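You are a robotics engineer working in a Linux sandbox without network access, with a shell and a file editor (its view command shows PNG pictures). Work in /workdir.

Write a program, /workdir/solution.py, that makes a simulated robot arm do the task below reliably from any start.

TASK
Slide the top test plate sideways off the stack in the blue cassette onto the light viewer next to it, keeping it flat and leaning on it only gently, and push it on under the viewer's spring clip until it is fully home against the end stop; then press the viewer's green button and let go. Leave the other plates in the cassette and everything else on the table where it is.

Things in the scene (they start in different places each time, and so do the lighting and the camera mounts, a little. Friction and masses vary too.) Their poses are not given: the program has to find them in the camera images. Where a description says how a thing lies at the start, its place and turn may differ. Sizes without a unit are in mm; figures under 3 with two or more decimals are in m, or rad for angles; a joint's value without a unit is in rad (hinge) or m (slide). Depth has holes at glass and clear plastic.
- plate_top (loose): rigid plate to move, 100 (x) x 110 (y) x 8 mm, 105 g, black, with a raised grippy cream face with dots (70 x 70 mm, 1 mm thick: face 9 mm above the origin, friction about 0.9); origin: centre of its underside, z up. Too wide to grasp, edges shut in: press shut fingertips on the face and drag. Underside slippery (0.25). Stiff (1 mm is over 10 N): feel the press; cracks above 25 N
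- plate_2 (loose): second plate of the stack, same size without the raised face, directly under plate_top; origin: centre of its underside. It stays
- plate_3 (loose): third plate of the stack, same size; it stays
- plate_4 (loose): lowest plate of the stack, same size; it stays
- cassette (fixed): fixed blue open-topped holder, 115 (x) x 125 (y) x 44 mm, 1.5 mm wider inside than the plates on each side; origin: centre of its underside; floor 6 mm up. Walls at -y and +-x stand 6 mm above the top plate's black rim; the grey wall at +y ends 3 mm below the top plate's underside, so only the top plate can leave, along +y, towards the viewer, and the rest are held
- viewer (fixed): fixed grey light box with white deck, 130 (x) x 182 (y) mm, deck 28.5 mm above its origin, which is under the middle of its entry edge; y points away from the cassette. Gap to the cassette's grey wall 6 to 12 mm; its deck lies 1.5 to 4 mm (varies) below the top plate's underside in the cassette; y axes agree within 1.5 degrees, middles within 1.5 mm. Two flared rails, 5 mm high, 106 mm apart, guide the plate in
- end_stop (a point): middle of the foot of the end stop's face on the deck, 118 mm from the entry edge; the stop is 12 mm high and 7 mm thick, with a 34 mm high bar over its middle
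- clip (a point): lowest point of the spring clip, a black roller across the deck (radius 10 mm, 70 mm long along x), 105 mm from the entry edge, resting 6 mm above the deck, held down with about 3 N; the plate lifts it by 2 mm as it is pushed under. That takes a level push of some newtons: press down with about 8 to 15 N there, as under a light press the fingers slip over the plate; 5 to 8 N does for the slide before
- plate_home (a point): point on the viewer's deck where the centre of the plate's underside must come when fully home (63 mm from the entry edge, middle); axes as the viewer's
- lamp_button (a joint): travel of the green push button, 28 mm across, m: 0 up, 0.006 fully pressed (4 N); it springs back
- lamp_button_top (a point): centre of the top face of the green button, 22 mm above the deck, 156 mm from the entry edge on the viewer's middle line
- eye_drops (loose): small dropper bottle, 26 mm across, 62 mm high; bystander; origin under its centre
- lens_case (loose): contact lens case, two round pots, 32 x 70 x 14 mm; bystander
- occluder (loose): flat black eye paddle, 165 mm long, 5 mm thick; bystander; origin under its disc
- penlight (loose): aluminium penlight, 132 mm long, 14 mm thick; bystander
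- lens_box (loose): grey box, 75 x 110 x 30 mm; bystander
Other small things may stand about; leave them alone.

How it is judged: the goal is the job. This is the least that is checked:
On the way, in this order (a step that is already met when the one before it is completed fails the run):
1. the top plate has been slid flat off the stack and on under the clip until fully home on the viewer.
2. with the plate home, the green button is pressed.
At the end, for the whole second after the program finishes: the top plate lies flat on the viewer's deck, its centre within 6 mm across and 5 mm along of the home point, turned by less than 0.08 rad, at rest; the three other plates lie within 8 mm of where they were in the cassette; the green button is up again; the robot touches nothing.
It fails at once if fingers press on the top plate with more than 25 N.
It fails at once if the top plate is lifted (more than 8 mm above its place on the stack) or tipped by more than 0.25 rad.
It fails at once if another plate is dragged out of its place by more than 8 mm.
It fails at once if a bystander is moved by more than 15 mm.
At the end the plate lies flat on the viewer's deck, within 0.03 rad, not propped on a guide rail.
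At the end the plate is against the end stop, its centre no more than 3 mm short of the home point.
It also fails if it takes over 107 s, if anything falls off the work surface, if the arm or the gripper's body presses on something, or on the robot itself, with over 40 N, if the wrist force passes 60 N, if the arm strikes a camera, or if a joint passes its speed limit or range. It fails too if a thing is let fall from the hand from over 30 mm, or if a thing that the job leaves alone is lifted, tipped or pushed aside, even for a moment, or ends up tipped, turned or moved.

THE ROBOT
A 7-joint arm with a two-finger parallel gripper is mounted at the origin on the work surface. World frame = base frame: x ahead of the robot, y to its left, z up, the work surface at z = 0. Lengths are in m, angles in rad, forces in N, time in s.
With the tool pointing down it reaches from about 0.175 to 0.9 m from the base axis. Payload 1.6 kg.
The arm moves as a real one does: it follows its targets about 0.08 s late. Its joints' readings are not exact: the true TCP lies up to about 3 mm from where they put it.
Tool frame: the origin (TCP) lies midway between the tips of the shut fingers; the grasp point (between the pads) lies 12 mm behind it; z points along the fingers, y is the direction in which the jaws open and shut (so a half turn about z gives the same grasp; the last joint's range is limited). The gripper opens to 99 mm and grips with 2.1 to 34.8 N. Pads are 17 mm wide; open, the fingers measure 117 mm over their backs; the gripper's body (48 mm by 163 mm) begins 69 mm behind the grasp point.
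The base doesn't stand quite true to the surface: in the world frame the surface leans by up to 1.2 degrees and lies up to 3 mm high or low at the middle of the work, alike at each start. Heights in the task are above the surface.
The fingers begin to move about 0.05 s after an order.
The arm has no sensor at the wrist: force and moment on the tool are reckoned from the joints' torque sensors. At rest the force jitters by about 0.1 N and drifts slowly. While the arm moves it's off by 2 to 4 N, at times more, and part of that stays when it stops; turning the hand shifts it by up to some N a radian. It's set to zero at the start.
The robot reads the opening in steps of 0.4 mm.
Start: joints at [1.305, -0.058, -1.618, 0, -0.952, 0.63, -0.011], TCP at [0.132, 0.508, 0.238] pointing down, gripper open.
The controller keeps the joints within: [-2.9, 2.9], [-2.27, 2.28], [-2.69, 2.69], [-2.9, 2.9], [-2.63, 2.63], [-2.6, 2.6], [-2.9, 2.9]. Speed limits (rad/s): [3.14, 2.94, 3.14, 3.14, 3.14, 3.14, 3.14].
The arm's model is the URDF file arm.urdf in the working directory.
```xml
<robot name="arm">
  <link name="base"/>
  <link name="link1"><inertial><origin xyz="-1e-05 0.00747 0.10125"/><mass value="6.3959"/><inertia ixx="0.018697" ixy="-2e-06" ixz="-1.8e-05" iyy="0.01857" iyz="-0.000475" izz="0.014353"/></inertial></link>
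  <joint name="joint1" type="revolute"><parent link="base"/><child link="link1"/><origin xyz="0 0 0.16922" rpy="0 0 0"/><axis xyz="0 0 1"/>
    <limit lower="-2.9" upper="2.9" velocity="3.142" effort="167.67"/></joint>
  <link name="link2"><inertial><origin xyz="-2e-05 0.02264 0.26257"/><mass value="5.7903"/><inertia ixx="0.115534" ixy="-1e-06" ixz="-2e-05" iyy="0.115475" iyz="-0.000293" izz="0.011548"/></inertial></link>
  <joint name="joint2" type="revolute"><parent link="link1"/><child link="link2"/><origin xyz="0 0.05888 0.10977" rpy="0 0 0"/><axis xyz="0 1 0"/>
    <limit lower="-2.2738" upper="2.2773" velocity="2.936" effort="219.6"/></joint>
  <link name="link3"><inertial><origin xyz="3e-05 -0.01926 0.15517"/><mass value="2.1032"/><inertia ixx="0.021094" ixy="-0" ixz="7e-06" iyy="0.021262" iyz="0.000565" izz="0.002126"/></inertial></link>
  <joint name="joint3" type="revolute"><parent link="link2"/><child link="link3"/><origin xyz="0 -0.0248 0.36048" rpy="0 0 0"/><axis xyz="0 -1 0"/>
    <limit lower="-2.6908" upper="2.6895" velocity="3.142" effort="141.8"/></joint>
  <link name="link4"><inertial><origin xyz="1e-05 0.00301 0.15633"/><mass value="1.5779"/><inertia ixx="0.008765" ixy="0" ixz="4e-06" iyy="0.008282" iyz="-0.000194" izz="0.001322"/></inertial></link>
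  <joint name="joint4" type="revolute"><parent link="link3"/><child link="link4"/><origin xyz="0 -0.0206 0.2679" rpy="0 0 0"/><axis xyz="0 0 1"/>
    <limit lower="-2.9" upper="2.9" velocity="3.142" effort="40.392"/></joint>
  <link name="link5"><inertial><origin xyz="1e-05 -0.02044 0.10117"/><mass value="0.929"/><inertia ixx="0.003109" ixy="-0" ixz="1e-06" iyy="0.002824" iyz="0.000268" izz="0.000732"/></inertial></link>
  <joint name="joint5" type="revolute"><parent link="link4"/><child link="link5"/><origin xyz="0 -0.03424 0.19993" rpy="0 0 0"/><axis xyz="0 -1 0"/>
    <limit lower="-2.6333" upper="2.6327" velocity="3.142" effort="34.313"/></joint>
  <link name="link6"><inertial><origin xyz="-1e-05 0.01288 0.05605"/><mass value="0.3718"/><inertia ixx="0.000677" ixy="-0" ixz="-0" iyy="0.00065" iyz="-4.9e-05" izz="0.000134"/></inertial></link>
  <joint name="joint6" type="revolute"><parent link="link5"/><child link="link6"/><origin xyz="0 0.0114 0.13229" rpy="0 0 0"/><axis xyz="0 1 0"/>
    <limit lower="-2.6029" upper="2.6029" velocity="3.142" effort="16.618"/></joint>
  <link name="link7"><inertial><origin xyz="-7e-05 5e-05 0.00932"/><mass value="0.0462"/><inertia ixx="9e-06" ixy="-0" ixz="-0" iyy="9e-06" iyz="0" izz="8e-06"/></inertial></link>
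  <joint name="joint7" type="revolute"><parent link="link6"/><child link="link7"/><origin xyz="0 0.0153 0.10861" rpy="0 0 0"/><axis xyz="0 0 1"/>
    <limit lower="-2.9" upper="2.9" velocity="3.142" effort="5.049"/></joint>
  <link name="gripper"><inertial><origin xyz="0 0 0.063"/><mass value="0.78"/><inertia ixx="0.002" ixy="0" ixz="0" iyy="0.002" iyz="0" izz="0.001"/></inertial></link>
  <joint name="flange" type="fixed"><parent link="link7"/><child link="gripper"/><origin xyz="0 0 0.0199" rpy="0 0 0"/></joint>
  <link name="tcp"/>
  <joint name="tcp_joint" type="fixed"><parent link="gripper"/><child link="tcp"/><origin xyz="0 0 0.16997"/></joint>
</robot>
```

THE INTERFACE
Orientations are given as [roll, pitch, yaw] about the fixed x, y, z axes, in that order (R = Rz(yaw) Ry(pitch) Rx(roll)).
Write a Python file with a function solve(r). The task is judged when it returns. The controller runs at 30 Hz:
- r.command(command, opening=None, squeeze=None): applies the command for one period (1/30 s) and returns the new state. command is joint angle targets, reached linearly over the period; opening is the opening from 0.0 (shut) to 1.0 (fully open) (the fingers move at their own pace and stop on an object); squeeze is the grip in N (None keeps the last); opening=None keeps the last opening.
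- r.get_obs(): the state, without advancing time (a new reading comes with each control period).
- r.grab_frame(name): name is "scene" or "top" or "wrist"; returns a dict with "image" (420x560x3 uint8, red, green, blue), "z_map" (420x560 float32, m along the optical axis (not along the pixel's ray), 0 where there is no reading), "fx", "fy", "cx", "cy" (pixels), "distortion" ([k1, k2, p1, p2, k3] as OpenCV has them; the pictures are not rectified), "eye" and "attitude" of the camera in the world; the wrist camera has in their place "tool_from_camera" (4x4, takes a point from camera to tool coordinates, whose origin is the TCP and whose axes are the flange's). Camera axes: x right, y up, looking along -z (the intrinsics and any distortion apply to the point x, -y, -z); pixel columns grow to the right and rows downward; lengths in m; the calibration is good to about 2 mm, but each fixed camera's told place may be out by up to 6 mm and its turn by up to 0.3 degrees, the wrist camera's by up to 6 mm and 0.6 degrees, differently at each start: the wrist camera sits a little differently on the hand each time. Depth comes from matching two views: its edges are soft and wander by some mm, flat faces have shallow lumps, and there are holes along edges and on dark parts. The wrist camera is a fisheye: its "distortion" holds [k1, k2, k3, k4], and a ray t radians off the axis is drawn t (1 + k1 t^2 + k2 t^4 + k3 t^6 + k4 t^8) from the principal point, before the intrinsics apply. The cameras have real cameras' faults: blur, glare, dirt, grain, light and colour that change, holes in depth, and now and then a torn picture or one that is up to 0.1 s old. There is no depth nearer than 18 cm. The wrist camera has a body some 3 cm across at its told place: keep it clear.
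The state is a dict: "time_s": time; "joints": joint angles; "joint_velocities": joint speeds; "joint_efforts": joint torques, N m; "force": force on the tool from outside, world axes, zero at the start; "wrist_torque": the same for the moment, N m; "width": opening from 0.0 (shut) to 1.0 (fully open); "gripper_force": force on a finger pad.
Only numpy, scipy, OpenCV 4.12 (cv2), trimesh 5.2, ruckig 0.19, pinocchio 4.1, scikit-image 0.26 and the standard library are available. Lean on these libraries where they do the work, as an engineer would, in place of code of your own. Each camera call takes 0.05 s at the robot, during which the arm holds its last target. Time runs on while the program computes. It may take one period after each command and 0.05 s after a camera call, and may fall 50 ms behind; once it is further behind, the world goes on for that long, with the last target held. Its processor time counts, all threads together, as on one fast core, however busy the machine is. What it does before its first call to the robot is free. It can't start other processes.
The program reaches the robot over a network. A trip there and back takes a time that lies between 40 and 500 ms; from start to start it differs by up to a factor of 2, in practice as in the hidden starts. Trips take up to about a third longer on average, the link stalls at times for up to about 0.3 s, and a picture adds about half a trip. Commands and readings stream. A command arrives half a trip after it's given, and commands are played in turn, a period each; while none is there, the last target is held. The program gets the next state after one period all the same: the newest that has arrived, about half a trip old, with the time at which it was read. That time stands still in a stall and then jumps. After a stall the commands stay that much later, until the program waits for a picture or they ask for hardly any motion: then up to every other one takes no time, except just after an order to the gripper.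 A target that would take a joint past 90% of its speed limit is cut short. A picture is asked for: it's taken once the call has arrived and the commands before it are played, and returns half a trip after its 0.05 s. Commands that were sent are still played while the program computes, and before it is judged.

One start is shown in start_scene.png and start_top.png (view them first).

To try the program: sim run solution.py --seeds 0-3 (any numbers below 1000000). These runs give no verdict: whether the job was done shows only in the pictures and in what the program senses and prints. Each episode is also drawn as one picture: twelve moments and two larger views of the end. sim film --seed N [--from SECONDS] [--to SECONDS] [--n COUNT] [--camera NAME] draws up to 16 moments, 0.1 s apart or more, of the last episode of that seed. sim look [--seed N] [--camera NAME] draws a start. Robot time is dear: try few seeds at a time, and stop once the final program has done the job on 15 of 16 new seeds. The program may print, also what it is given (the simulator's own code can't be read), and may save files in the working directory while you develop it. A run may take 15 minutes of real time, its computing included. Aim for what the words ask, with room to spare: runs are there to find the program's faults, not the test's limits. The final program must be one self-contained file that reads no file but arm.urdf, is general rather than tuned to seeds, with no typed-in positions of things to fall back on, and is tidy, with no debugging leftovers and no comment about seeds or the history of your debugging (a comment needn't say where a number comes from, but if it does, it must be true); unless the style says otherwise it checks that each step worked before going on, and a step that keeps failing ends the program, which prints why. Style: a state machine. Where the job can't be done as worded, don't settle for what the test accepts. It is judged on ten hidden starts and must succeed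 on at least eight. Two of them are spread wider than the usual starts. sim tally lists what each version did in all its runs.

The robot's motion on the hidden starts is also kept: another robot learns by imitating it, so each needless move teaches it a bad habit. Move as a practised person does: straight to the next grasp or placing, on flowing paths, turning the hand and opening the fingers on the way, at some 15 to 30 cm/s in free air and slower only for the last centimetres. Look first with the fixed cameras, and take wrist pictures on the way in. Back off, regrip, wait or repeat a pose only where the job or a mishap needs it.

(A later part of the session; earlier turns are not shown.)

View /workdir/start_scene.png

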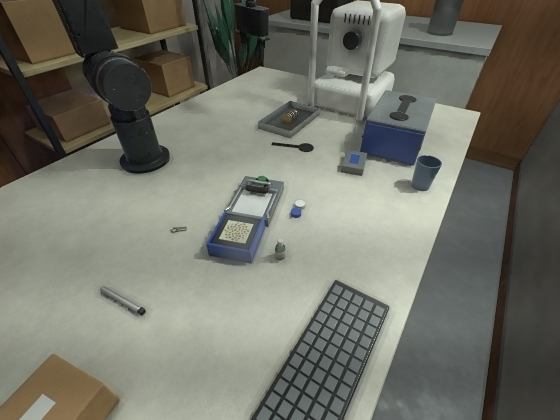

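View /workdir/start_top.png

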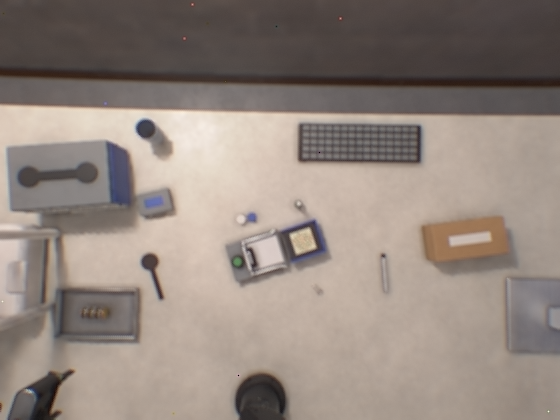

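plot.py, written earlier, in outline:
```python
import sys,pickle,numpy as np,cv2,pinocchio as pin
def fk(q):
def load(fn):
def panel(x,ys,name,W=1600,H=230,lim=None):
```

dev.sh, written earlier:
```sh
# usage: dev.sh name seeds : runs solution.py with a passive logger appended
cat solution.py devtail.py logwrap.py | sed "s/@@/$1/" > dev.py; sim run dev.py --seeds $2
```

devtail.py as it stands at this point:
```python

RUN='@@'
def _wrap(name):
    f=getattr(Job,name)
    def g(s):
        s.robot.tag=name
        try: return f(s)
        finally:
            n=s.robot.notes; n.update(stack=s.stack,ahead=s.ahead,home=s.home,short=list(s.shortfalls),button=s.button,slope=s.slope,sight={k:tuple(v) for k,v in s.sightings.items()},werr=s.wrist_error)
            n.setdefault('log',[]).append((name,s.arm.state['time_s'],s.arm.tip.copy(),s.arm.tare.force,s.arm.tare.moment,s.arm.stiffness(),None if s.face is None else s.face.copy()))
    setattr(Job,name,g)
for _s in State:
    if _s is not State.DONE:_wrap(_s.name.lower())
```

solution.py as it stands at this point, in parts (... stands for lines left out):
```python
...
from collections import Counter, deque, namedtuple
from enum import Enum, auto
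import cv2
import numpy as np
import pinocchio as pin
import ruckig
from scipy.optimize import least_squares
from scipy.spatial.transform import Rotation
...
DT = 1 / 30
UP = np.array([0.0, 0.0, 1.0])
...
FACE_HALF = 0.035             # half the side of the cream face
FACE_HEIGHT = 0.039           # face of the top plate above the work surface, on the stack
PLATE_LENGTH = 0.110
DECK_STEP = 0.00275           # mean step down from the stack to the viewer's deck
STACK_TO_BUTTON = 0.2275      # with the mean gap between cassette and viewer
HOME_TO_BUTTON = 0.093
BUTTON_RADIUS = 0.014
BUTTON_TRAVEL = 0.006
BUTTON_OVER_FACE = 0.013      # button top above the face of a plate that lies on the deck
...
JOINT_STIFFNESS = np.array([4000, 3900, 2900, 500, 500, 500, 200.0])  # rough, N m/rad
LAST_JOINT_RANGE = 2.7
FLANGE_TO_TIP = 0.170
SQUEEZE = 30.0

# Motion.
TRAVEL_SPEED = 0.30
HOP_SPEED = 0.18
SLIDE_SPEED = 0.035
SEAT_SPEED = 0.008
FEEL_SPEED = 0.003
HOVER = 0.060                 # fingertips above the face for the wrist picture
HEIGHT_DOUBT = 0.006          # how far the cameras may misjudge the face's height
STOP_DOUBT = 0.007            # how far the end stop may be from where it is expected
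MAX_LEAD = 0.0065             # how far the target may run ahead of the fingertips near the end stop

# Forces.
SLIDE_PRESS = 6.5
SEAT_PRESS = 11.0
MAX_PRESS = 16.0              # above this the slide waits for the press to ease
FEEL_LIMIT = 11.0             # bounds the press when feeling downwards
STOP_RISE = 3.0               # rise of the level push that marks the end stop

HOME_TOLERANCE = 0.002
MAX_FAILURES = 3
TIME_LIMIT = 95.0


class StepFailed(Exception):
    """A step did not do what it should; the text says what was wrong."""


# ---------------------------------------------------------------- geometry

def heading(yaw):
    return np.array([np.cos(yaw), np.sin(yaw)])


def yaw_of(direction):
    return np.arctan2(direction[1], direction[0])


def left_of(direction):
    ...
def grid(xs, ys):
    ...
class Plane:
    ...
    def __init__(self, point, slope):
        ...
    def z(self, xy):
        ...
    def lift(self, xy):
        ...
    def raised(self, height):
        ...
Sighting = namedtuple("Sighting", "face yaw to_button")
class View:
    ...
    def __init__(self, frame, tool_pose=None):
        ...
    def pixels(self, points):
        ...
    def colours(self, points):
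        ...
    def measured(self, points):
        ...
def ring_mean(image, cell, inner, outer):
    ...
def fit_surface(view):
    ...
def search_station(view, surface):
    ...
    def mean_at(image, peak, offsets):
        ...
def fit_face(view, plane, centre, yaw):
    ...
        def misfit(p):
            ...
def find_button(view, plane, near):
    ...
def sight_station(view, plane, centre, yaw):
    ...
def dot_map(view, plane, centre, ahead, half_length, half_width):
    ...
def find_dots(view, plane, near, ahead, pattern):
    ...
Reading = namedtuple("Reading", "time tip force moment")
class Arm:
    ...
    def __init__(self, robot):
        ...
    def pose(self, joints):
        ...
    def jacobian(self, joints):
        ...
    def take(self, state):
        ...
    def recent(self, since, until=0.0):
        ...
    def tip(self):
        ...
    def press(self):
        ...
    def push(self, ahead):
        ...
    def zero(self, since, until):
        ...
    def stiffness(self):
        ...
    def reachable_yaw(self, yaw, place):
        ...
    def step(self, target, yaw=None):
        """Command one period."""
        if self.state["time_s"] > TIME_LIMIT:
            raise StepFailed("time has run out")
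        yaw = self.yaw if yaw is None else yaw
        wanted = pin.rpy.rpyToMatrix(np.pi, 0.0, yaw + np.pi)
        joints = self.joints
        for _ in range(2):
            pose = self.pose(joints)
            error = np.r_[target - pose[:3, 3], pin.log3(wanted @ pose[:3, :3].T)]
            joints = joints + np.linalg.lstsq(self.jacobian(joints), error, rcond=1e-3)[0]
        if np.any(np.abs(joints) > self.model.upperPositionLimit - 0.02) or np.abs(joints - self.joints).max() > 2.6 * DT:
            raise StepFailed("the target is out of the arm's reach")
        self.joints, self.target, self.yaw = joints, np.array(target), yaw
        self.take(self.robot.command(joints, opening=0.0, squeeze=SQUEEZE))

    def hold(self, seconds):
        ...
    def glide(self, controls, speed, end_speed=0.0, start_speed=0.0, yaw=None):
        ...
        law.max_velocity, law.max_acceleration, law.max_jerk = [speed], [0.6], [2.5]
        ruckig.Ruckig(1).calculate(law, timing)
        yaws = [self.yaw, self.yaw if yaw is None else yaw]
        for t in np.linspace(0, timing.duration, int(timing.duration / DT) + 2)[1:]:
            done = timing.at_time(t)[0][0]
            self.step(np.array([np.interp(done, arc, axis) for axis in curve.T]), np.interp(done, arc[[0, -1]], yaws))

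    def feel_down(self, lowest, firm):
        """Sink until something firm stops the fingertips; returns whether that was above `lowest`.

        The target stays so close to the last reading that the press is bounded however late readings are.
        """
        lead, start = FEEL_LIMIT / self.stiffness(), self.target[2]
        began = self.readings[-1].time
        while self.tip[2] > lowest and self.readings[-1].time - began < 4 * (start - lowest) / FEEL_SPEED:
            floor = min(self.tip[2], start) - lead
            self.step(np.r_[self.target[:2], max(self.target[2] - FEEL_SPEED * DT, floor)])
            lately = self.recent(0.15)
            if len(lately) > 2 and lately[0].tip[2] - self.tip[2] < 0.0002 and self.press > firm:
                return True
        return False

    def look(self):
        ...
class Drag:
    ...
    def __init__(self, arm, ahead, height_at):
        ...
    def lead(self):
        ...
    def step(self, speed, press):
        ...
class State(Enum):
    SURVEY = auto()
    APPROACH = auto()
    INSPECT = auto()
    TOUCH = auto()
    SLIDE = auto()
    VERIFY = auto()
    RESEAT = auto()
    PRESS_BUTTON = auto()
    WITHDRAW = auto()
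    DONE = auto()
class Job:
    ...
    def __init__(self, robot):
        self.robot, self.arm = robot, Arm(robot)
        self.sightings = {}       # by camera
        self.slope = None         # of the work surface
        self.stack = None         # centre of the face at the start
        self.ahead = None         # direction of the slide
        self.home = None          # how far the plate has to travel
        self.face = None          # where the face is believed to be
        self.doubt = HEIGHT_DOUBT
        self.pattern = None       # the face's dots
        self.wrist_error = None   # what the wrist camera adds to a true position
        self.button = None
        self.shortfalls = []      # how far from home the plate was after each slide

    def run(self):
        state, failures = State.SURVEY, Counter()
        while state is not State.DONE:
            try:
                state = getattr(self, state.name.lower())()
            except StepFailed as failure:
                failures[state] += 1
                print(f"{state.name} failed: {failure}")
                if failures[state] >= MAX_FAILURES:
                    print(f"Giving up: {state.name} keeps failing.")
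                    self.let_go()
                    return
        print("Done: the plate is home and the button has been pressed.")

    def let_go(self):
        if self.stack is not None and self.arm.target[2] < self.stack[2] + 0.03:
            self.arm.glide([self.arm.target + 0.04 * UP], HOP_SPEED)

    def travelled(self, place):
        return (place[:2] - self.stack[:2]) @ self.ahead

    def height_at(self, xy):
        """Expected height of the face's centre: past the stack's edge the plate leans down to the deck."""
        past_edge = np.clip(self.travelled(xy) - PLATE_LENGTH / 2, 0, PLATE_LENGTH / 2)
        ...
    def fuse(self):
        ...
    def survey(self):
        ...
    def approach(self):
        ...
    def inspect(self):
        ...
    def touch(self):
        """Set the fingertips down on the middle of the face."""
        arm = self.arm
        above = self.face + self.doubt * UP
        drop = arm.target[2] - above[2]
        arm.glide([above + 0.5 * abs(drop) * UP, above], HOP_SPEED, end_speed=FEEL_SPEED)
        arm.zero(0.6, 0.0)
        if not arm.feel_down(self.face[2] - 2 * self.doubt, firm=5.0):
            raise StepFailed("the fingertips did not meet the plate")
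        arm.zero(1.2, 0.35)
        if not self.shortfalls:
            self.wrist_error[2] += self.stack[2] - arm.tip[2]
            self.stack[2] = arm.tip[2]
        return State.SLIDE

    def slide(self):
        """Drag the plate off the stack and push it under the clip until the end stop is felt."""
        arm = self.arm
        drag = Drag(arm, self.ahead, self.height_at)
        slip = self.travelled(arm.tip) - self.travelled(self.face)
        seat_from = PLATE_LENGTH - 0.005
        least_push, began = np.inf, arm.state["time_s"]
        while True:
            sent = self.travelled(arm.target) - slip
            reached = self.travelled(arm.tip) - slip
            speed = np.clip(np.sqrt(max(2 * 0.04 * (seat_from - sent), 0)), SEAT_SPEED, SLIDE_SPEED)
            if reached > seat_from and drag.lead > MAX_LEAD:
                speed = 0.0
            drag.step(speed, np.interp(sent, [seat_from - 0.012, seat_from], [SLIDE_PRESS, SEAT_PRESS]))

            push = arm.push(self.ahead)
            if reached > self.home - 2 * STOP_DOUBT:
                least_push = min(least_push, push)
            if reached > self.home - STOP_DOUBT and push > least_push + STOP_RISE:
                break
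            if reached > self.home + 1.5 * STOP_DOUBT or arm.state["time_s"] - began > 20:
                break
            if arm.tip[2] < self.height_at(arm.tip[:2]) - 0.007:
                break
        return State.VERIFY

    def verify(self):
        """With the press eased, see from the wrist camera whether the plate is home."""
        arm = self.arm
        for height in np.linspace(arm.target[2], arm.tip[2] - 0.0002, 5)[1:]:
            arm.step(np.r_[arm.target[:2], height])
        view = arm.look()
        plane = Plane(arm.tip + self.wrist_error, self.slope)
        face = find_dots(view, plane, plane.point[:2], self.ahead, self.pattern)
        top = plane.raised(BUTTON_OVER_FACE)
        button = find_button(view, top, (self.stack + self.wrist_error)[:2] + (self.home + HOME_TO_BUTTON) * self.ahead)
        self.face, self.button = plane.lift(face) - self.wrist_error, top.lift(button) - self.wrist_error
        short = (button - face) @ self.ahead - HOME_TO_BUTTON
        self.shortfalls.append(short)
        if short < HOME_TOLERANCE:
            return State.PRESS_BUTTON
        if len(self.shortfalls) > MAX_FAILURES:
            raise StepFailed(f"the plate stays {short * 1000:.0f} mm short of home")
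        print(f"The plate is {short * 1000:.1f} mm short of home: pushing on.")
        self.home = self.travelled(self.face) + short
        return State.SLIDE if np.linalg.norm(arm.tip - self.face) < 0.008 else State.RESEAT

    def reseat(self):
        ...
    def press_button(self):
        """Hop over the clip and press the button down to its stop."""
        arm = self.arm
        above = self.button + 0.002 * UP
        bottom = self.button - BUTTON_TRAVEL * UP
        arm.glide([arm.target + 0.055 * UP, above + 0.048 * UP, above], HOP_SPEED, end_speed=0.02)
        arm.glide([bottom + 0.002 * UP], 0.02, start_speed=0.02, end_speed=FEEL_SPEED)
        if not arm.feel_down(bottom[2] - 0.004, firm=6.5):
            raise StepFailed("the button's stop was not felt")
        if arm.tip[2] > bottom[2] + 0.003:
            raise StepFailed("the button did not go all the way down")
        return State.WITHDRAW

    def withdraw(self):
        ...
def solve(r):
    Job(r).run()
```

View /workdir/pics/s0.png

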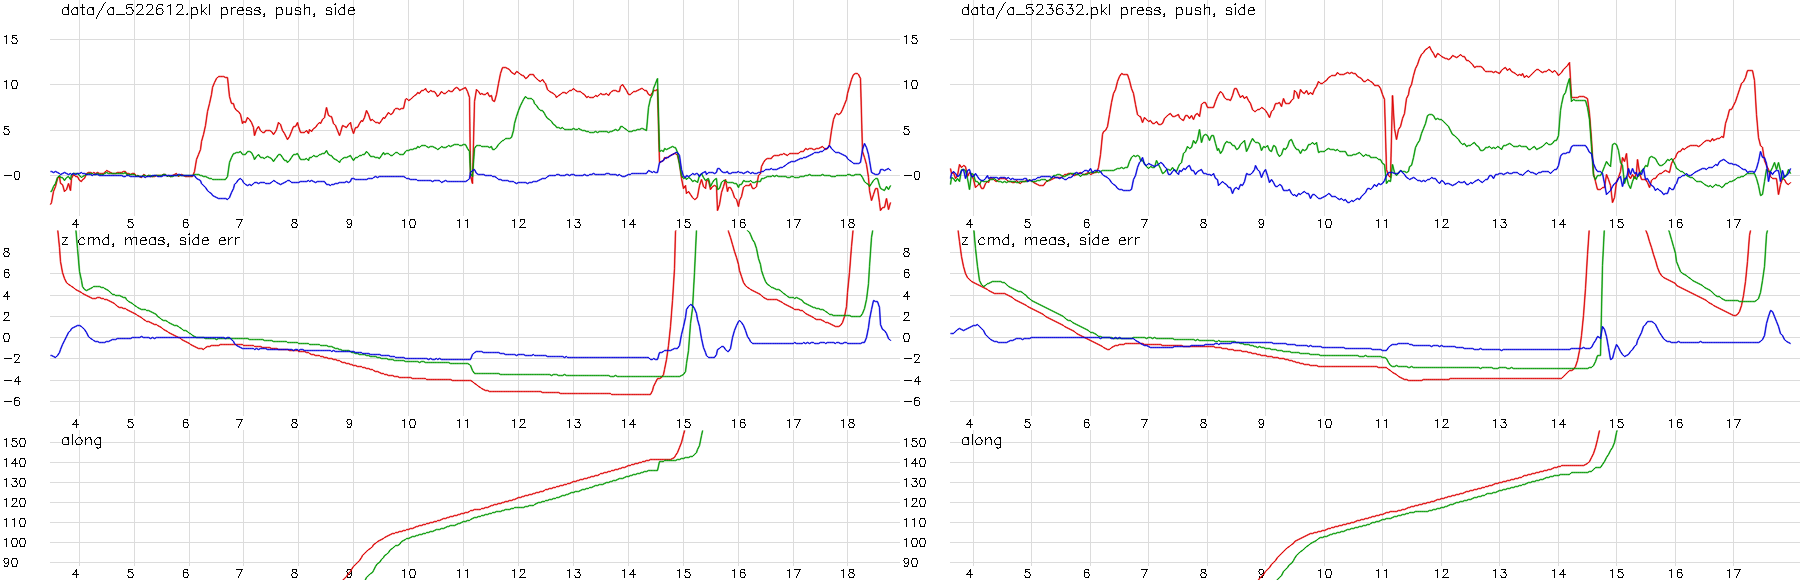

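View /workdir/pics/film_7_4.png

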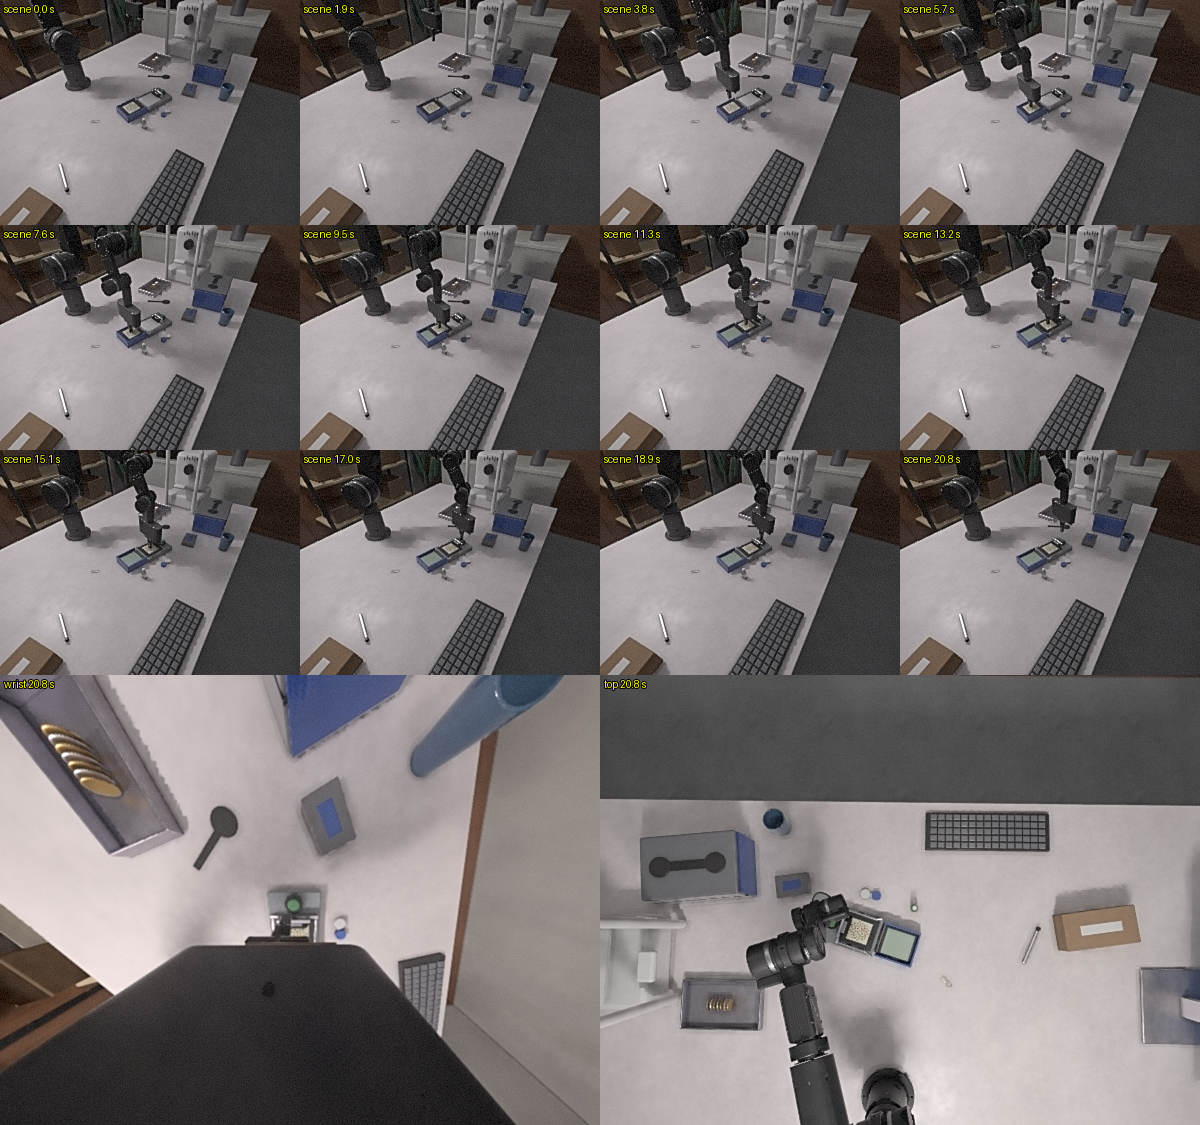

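```bash
cd /workdir; python - <<'E'
s=open('solution.py').read()
def rep(a,b):
    global s
    assert s.count(a)==1,a
    s=s.replace(a,b)
rep('''FEEL_LIMIT = 11.0             # bounds the press when feeling downwards
''','''FEEL_LIMIT = 10.0             # bounds the press when feeling downwards
FIRM = 4.5                    # rise of the press that marks a firm contact
''')
rep('''HOME_TOLERANCE = 0.002
''','''HOME_TOLERANCE = 0.002        # for the picture alone
FELT_HOME_TOLERANCE = 0.004   # for the picture when the end stop has been felt as well
''')
rep('''says what was wrong."""

''','''says what was wrong."""


class GiveUp(Exception):
    """The job can't be finished; the text says why."""

''')
rep('''        if self.state["time_s"] > TIME_LIMIT:
            raise StepFailed("time has run out")
''','')
rep('''        if np.any(np.abs(joints) > self.model.upperPositionLimit - 0.02) or np.abs(joints - self.joints).max() > 2.6 * DT:
            raise StepFailed("the target is out of the arm's reach")
''','''        out_of_range = np.any(np.abs(joints) > self.model.upperPositionLimit - 0.02)
        too_fast = np.any(np.abs(joints - self.joints) > 0.85 * self.model.velocityLimit * DT)
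        if out_of_range or too_fast:
            raise GiveUp("the target is out of the arm's reach")
''')
a=s.index('    def feel_down');b=s.index('    def look')
s=s[:a]+'''    def feel_down(self, lowest):
        """Sink until something firm stops the fingertips; returns whether that was above `lowest`.

        The target stays so close to the last reading that the press is bounded however late readings
        are. No contact is believed until the arm has settled from the faster move before.
        """
        lead, start = FEEL_LIMIT / self.stiffness(), self.target[2]
        forces = []
        while self.tip[2] > lowest and len(forces) * DT < 3 * (start - lowest) / FEEL_SPEED:
            floor = min(self.tip[2], start) - lead
            self.step(np.r_[self.target[:2], max(self.target[2] - FEEL_SPEED * DT, floor)])
            forces.append(self.press)
            lately = self.recent(0.15)
            stopped = len(lately) > 2 and lately[0].tip[2] - self.tip[2] < 0.0002
            if len(forces) * DT > 0.9 and stopped and self.press > np.percentile(forces, 25) + FIRM:
                return True
        return False

'''+s[b:]
a=s.index('    def run(self)');b=s.index('    def travelled')
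s=s[:a]+'''    def run(self):
        state, failures = State.SURVEY, Counter()
        while state is not State.DONE:
            if self.arm.state["time_s"] > TIME_LIMIT:
                raise GiveUp(f"time ran out before {state.name}")
            try:
                state = getattr(self, state.name.lower())()
            except StepFailed as failure:
                failures[state] += 1
                if failures[state] >= MAX_FAILURES:
                    raise GiveUp(f"{state.name} keeps failing: {failure}") from None
                print(f"{state.name} failed, trying again: {failure}")

    def let_go(self):
        """Take the fingertips off whatever they may be touching."""
        if self.stack is not None and self.arm.target[2] < self.stack[2] + 0.03:
            self.arm.glide([self.arm.target + 0.04 * UP], HOP_SPEED)

'''+s[b:]
rep('''        arm.zero(0.6, 0.0)
        if not arm.feel_down(self.face[2] - 2 * self.doubt, firm=5.0):''','''        if not arm.feel_down(self.face[2] - 2 * self.doubt):''')
rep(", firm=6.5","")
a=s.index('    def slide(self)');b=s.index('    def verify')
s=s[:a]+'''    def slide(self):
        """Drag the plate off the stack and push it under the clip until the end stop is felt."""
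        arm = self.arm
        drag = Drag(arm, self.ahead, self.height_at)
        start = self.travelled(self.face)
        slip = self.travelled(arm.tip) - start
        seat_press = min(SEAT_PRESS + 1.5 * len(self.shortfalls), MAX_PRESS - 2)
        feel_from = max(self.home - STOP_DOUBT, start + 0.004)
        pushes, deadline = deque(maxlen=20), arm.state["time_s"] + 20
        while True:
            sent = self.travelled(arm.target) - slip
            reached = self.travelled(arm.tip) - slip
            speed = np.clip(np.sqrt(2 * 0.04 * max(SEAT_FROM - sent, 0)), SEAT_SPEED, SLIDE_SPEED)
            if reached > SEAT_FROM and drag.lead > MAX_LEAD:
                speed = 0.0
            drag.step(speed, np.interp(sent, [SEAT_FROM - 0.012, SEAT_FROM], [SLIDE_PRESS, seat_press]))

            pushes.append(arm.push(self.ahead))
            self.stop_felt = reached > feel_from and pushes[-1] > min(pushes) + STOP_RISE
            overrun = reached > self.home + STOP_DOUBT
            off_the_plate = arm.tip[2] < self.height_at(arm.tip[:2]) - 0.007
            if self.stop_felt or overrun or off_the_plate or arm.state["time_s"] > deadline:
                return State.VERIFY

'''+s[b:]
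rep('''HOVER = 0.060 ''','''SEAT_FROM = 0.105             # travel of the plate just before it drops off the stack and meets the clip
HOVER = 0.060 ''')
rep('''        self.button = None
''','''        self.button = None        # centre of its top
        self.stop_felt = False
''')
rep("if short < HOME_TOLERANCE:","if short < (FELT_HOME_TOLERANCE if self.stop_felt else HOME_TOLERANCE):")
rep('raise StepFailed(f"the plate stays','raise GiveUp(f"the plate stays')
rep('''    Job(r).run()
''','''    job = Job(r)
    try:
        job.run()
        print("Done: the plate is home and the button has been pressed.")
    except GiveUp as reason:
        print(f"Giving up: {reason}")
        job.let_go()
''')
rep("TIME_LIMIT = 95.0","TIME_LIMIT = 85.0")
open('solution.py','w').write(s)
E
sed -i 's/short=list(s.shortfalls)/short=list(s.shortfalls),felt=s.stop_felt/' devtail.py; sed -i "s/'k %.1f'/n.get('felt'),'k %.1f'/" show.py
bash dev.sh b 2,3,5,6,7,8 2>&1 | grep -v drawn; python show.py b_
```

View /workdir/pics/s0.png

```text
seed 2: ran (23.57 s, 0.05 s of it while the program computed)
  peaks (forces smoothed over 0.04 s; joint_speed as a share of its limit): {'wrist_N': 14.83, 'joint_speed': 0.31}
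  printed:
    Done: the plate is home and the button has been pressed.
    data/b_533986.pkl
seed 3: ran (22.94 s, 0.05 s of it while the program computed)
  peaks (forces smoothed over 0.04 s; joint_speed as a share of its limit): {'wrist_N': 17.95, 'joint_speed': 0.27}
  printed:
    Done: the plate is home and the button has been pressed.
    data/b_547005.pkl
seed 5: ran (22.44 s, 0.05 s of it while the program computed)
  peaks (forces smoothed over 0.04 s; joint_speed as a share of its limit): {'wrist_N': 19.73, 'joint_speed': 0.25}
  printed:
    Done: the plate is home and the button has been pressed.
    data/b_532657.pkl
seed 6: ran (24.57 s, 0.05 s of it while the program computed)
  peaks (forces smoothed over 0.04 s; joint_speed as a share of its limit): {'wrist_N': 20.1, 'joint_speed': 0.28}
  printed:
    Done: the plate is home and the button has been pressed.
    data/b_559796.pkl
seed 7: ran (24.52 s)
  peaks (forces smoothed over 0.04 s; joint_speed as a share of its limit): {'wrist_N': 16.71, 'joint_speed': 0.31}
  printed:
    Done: the plate is home and the button has been pressed.
    data/b_519573.pkl
seed 8: ran (23.32 s)
  peaks (forces smoothed over 0.04 s; joint_speed as a share of its limit): {'wrist_N': 15.16, 'joint_speed': 0.3}
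  printed:
    Done: the plate is home and the button has been pressed.
    data/b_554606.pkl
6 run
data/b_519573.pkl stack [ 445.2 -214.    36.4] yaw 84 home 130.5 short [-0.4] True k 9.7 tare 1.5
    dz {'top': 1.9, 'scene': 2.8, 'wrist': 2.2} dxy [array([-0.1, -0.5]), array([-0.9,  2.7]), array([ 1.1, -2.3])] btn [[222.9, -0.0], [219.3, -6.4], [220.1, 0.0]]
     [('survey', 0.0), ('approach', 4.2), ('inspect', 4.8), ('touch', 9.7), ('slide', 18.1), ('verify', 18.8), ('press_button', 22.0), ('withdraw', 22.9)]
     end travel 132.9 slip [3.3 0.5] button depth 6.1 maxFz [ 7.9 14.5 12.8]
data/b_532657.pkl stack [467.3  26.   34.3] yaw 81 home 132.0 short [-0.5] True k 10.3 tare 0.1
    dz {'top': -1.2, 'scene': 2.1, 'wrist': -2.6} dxy [array([-1.9,  1.4]), array([-1.6, -3.3]), array([3.5, 1.9])] btn [[225.4, -0.1], [224.8, -0.6], [224.6, 0.1]]
     [('survey', 0.0), ('approach', 3.6), ('inspect', 4.2), ('touch', 8.0), ('slide', 16.2), ('verify', 16.8), ('press_button', 19.9), ('withdraw', 20.9)]
     end travel 135.7 slip [2.4 0.1] button depth 6.0 maxFz [ 5.9 14.5 12.9]
data/b_533986.pkl stack [ 500.3 -179.3   36.6] yaw 98 home 135.8 short [-0.5] True k 8.9 tare 1.2
    dz {'top': 0.6, 'scene': 0.1, 'wrist': 0.1} dxy [array([3.1, 1.9]), array([-4.4,  3.6]), array([ 1.4, -5.5])] btn [[230.6, 0.4], [226.3, -2.6], [227.0, -0.4]]
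     [('survey', 0.0), ('approach', 4.2), ('inspect', 4.7), ('touch', 8.5), ('slide', 17.2), ('verify', 17.8), ('press_button', 21.0), ('withdraw', 22.0)]
     end travel 138.3 slip [ 3.1 -0.3] button depth 6.3 maxFz [ 6.8 13.2 10.6]
data/b_547005.pkl stack [525.5 -59.6  35.7] yaw 90 home 132.5 short [-0.3] True k 9.0 tare -1.1
    dz {'top': 3.2, 'scene': -0.3, 'wrist': 3.2} dxy [array([-0.1, -1.7]), array([-1.1,  1.4]), array([1.3, 0.3])] btn [[227.2, 0.3], [223.8, -1.9], [223.8, -0.3]]
     [('survey', 0.0), ('approach', 3.8), ('inspect', 4.4), ('touch', 8.7), ('slide', 16.9), ('verify', 17.5), ('press_button', 20.4), ('withdraw', 21.4)]
     end travel 136.6 slip [2.1 0.8] button depth 5.9 maxFz [ 3.7 13.5 10. ]
data/b_554606.pkl stack [ 530.7 -108.6   36.2] yaw 101 home 131.7 short [0.] True k 8.7 tare -0.1
    dz {'top': 4.3, 'scene': -2.0, 'wrist': 1.5} dxy [array([-2.7,  0.6]), array([3.7, 0.5]), array([-1. , -1.2])] btn [[226.9, -0.3], [224.7, -0.8], [222.6, 0.3]]
     [('survey', 0.0), ('approach', 3.9), ('inspect', 4.5), ('touch', 8.4), ('slide', 17.2), ('verify', 17.8), ('press_button', 20.8), ('withdraw', 21.8)]
     end travel 137.1 slip [ 2.9 -0.2] button depth 6.0 maxFz [ 5.3 11.8 10.6]
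data/b_559796.pkl stack [ 461.5 -182.8   36.3] yaw 70 home 133.5 short [-0.5] True k 9.7 tare 0.5
    dz {'top': 5.9, 'scene': -3.0, 'wrist': 5.7} dxy [array([-0.7, -1.5]), array([-3.3,  4.4]), array([ 4. , -2.9])] btn [[228.1, 0.5], [228.8, -3.3], [224.9, -0.5]]
     [('survey', 0.0), ('approach', 4.2), ('inspect', 4.9), ('touch', 9.8), ('slide', 18.2), ('verify', 18.8), ('press_button', 22.0), ('withdraw', 23.0)]
     end travel 136.3 slip [ 0.8 -0.6] button depth 5.9 maxFz [ 4.6 14.9 10.4]
```

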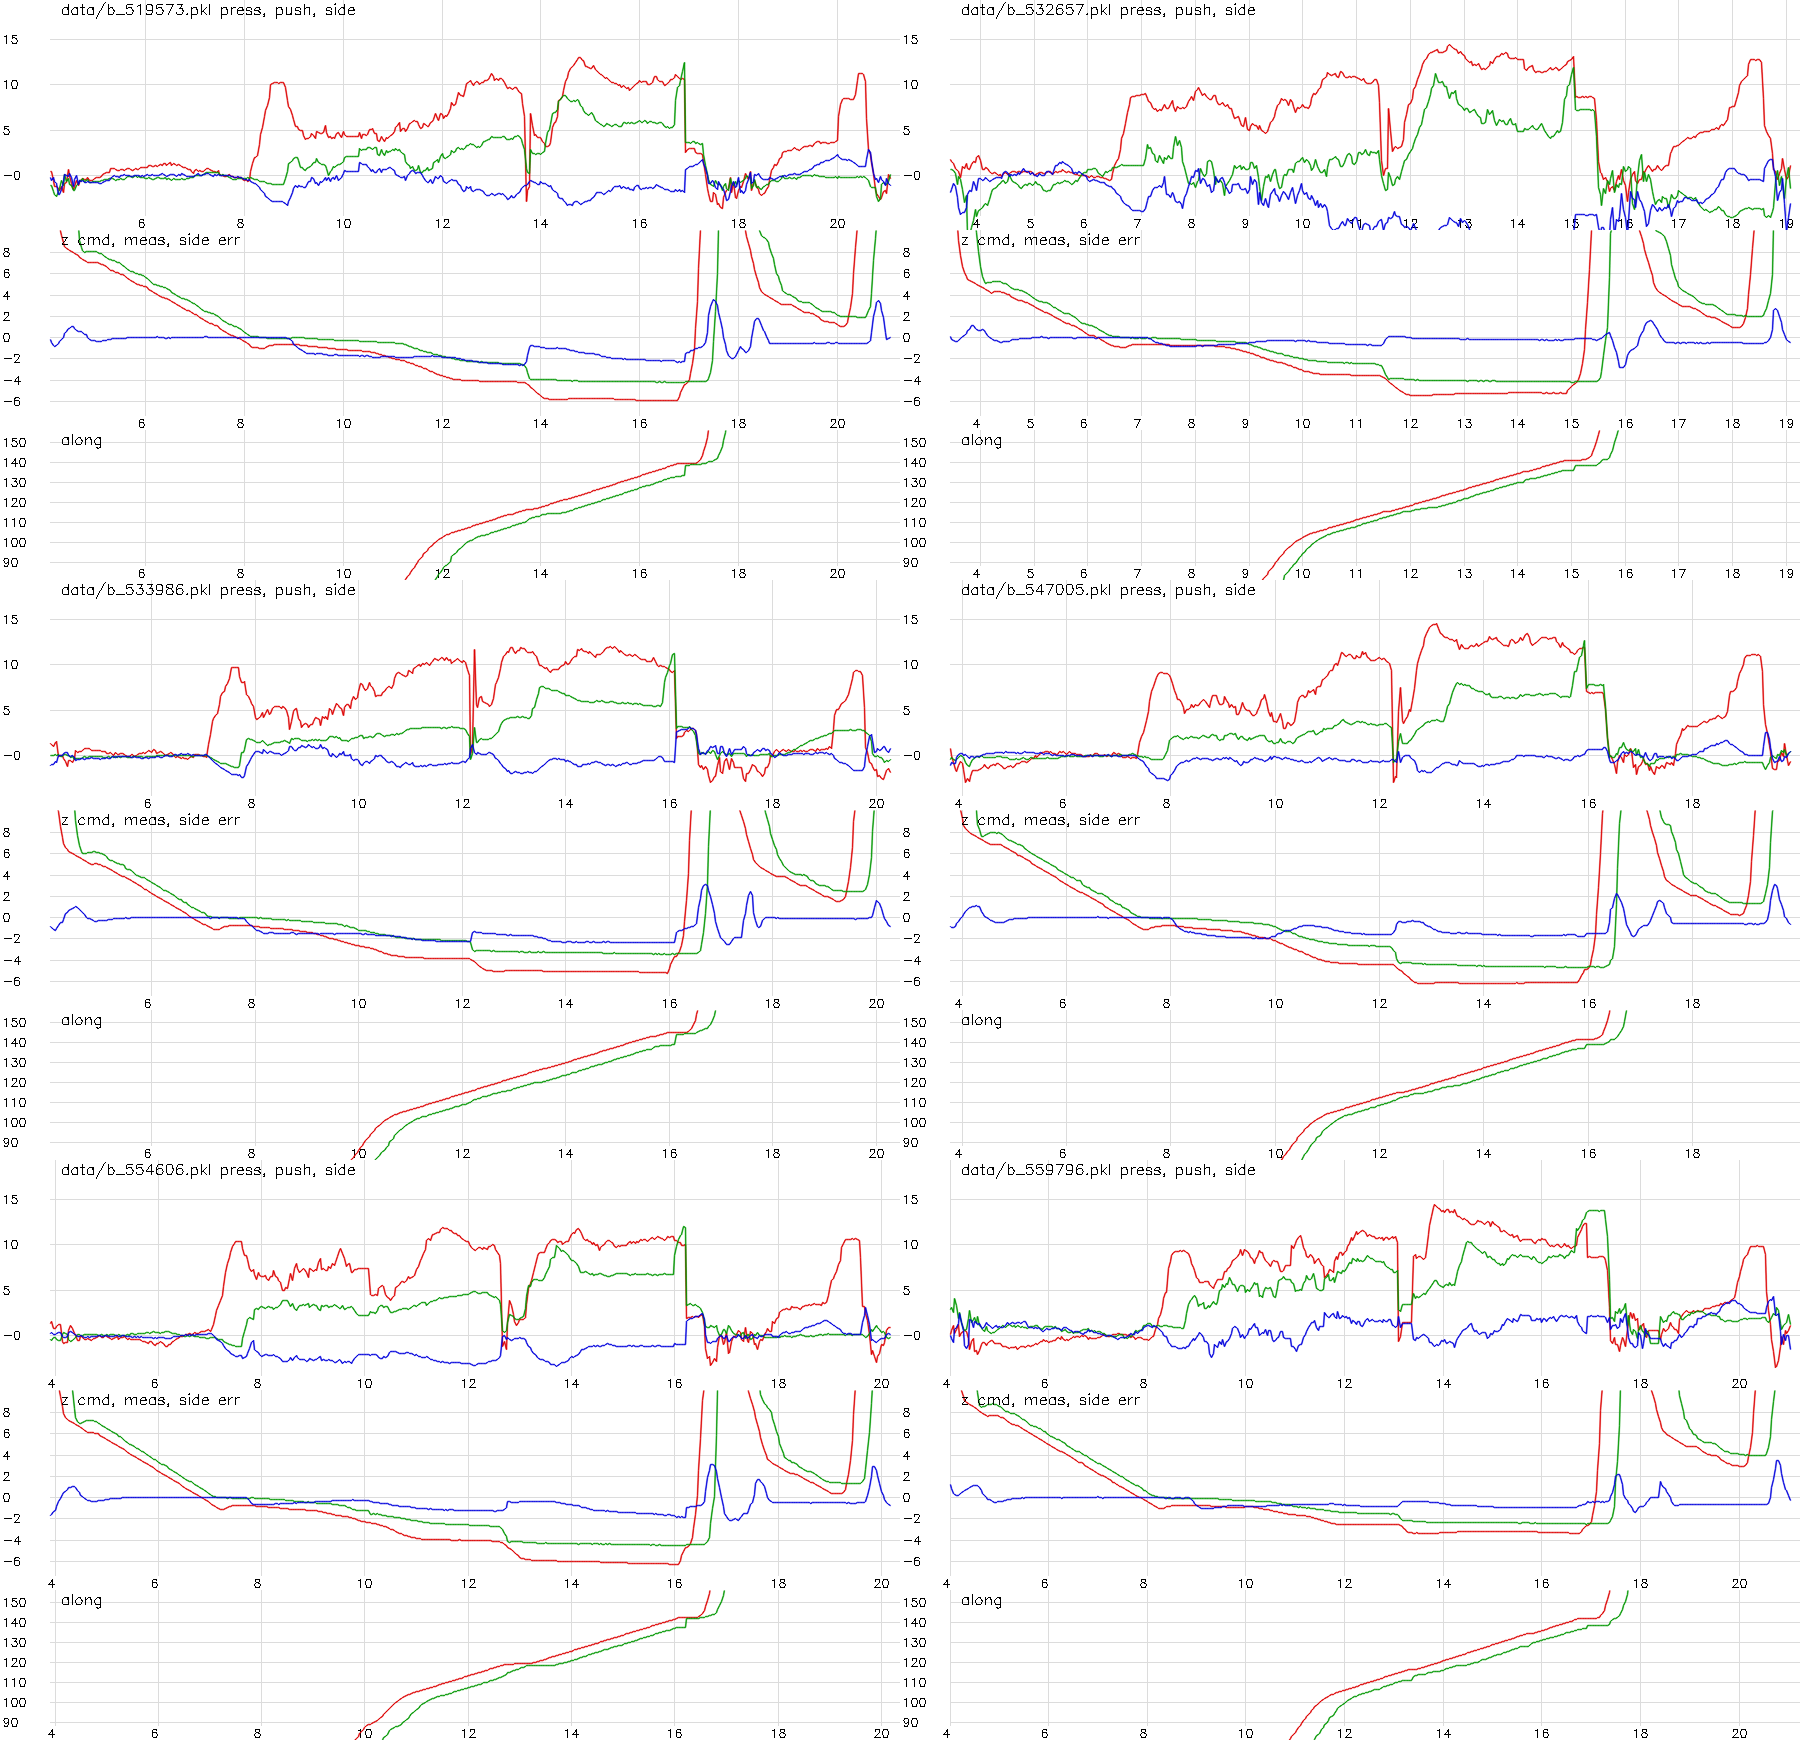

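```bash
cd /workdir; cat > vis_check.py <<'E'
from plot import *
import glob,solution as S
np.set_printoptions(precision=2,suppress=True,linewidth=200)
rec=[]
_mt=cv2.matchTemplate
def mt(*a):
    m=_mt(*a);k=np.unravel_index(m.argmax(),m.shape);m2=m.copy();m2[max(k[0]-4,0):k[0]+5,max(k[1]-4,0):k[1]+5]=0;rec.append(('ncc',m.max(),m2.max()));return m
cv2.matchTemplate=mt
_ls=S.least_squares
def ls(*a,**k):
    f=_ls(*a,**k);rec.append(('fit',np.mean(abs(f.fun)<.0015),f.x[3]*1e3));return f
S.least_squares=ls
_rm=S.ring_mean
def rm(im,cell,a,b):
    o=_rm(im,cell,a,b)
    if cell==.001:rec.append(('btn',o.max()))
    return o
S.ring_mean=rm
ims=[]
for fn in sorted(sum([glob.glob(f'data/{a}*.pkl') for a in sys.argv[1:]],[])):
    d=pickle.load(open(fn,'rb'));n=d['notes'];fr=d['frames'];u=n['ahead'];rec.clear()
    for f in fr[:2]:
        v=S.View(f[1]);s=S.fit_surface(v)
        try:S.sight_station(v,s.raised(.039),*S.search_station(v,s))
        except S.StepFailed as e:print(f[0],e)
    v=S.View(fr[2][1],fk(fr[2][2]['joints']));sg=S.sight_station(v,S.Plane(n['stack'],n['slope']),n['stack'][:2],S.yaw_of(u))
    pat=S.dot_map(v,S.Plane(sg.face,n['slope']),sg.face[:2],u,31,31)
    T=fk(fr[-1][2]['joints']);v=S.View(fr[-1][1],T);pl=S.Plane(T[:3,3]+n['werr'],n['slope'])
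    f=S.find_dots(v,pl,pl.point[:2],u,pat);b=S.find_button(v,pl.raised(.013),f+u*.093)
    print(fn[5:],'fit',np.array([r[1:] for r in rec if r[0]=='fit'][2::3]).T.ravel(),'btn',np.array([r[1] for r in rec if r[0]=='btn']),'ncc',np.array(max(r[1:] for r in rec if r[0]=='ncc')),'short,side',np.array([(b-f)@u-.093,(b-f)@S.left_of(u)])*1e3)
    ims.append(np.vstack([x[1]['image'][40:310,160:380,::-1] for x in(fr[2],fr[-1])]))
while len(ims)%8:ims.append(ims[0]*0)
cv2.imwrite('pics/m.png',np.vstack([np.hstack(ims[i:i+8]) for i in range(0,len(ims),8)]))
E
python vis_check.py a_ b_
```

View /workdir/pics/m.png

```text
a_522612.pkl fit [ 1.    1.    0.96 37.64 35.04 35.83] btn [0.21 0.07 0.2  0.34] ncc [0.77 0.24] short,side [0.76 2.29]
a_523632.pkl fit [ 1.    1.    0.98 36.62 35.9  35.31] btn [0.28 0.2  0.35 0.32] ncc [0.81 0.28] short,side [-0.87  2.12]
b_519573.pkl fit [ 1.    1.    0.92 37.41 35.66 35.55] btn [0.31 0.23 0.32 0.41] ncc [0.77 0.32] short,side [-0.39  3.01]
b_532657.pkl fit [ 1.    1.    0.98 37.35 35.36 35.57] btn [0.17 0.09 0.2  0.38] ncc [0.7  0.22] short,side [-0.56  2.01]
b_533986.pkl fit [ 1.    1.    0.92 38.07 35.54 35.34] btn [0.27 0.2  0.16 0.27] ncc [0.72 0.24] short,side [-0.5   2.63]
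b_547005.pkl fit [ 1.    1.    0.96 37.25 35.7  35.52] btn [0.26 0.16 0.33 0.43] ncc [0.73 0.28] short,side [-0.35  2.43]
b_554606.pkl fit [ 1.    1.    0.9  37.6  35.69 35.43] btn [0.31 0.16 0.34 0.33] ncc [0.72 0.29] short,side [0.09 3.17]
b_559796.pkl fit [ 0.98  1.    0.94 36.6  35.68 35.38] btn [0.31 0.25 0.3  0.28] ncc [0.68 0.22] short,side [-0.55 -0.31]
```

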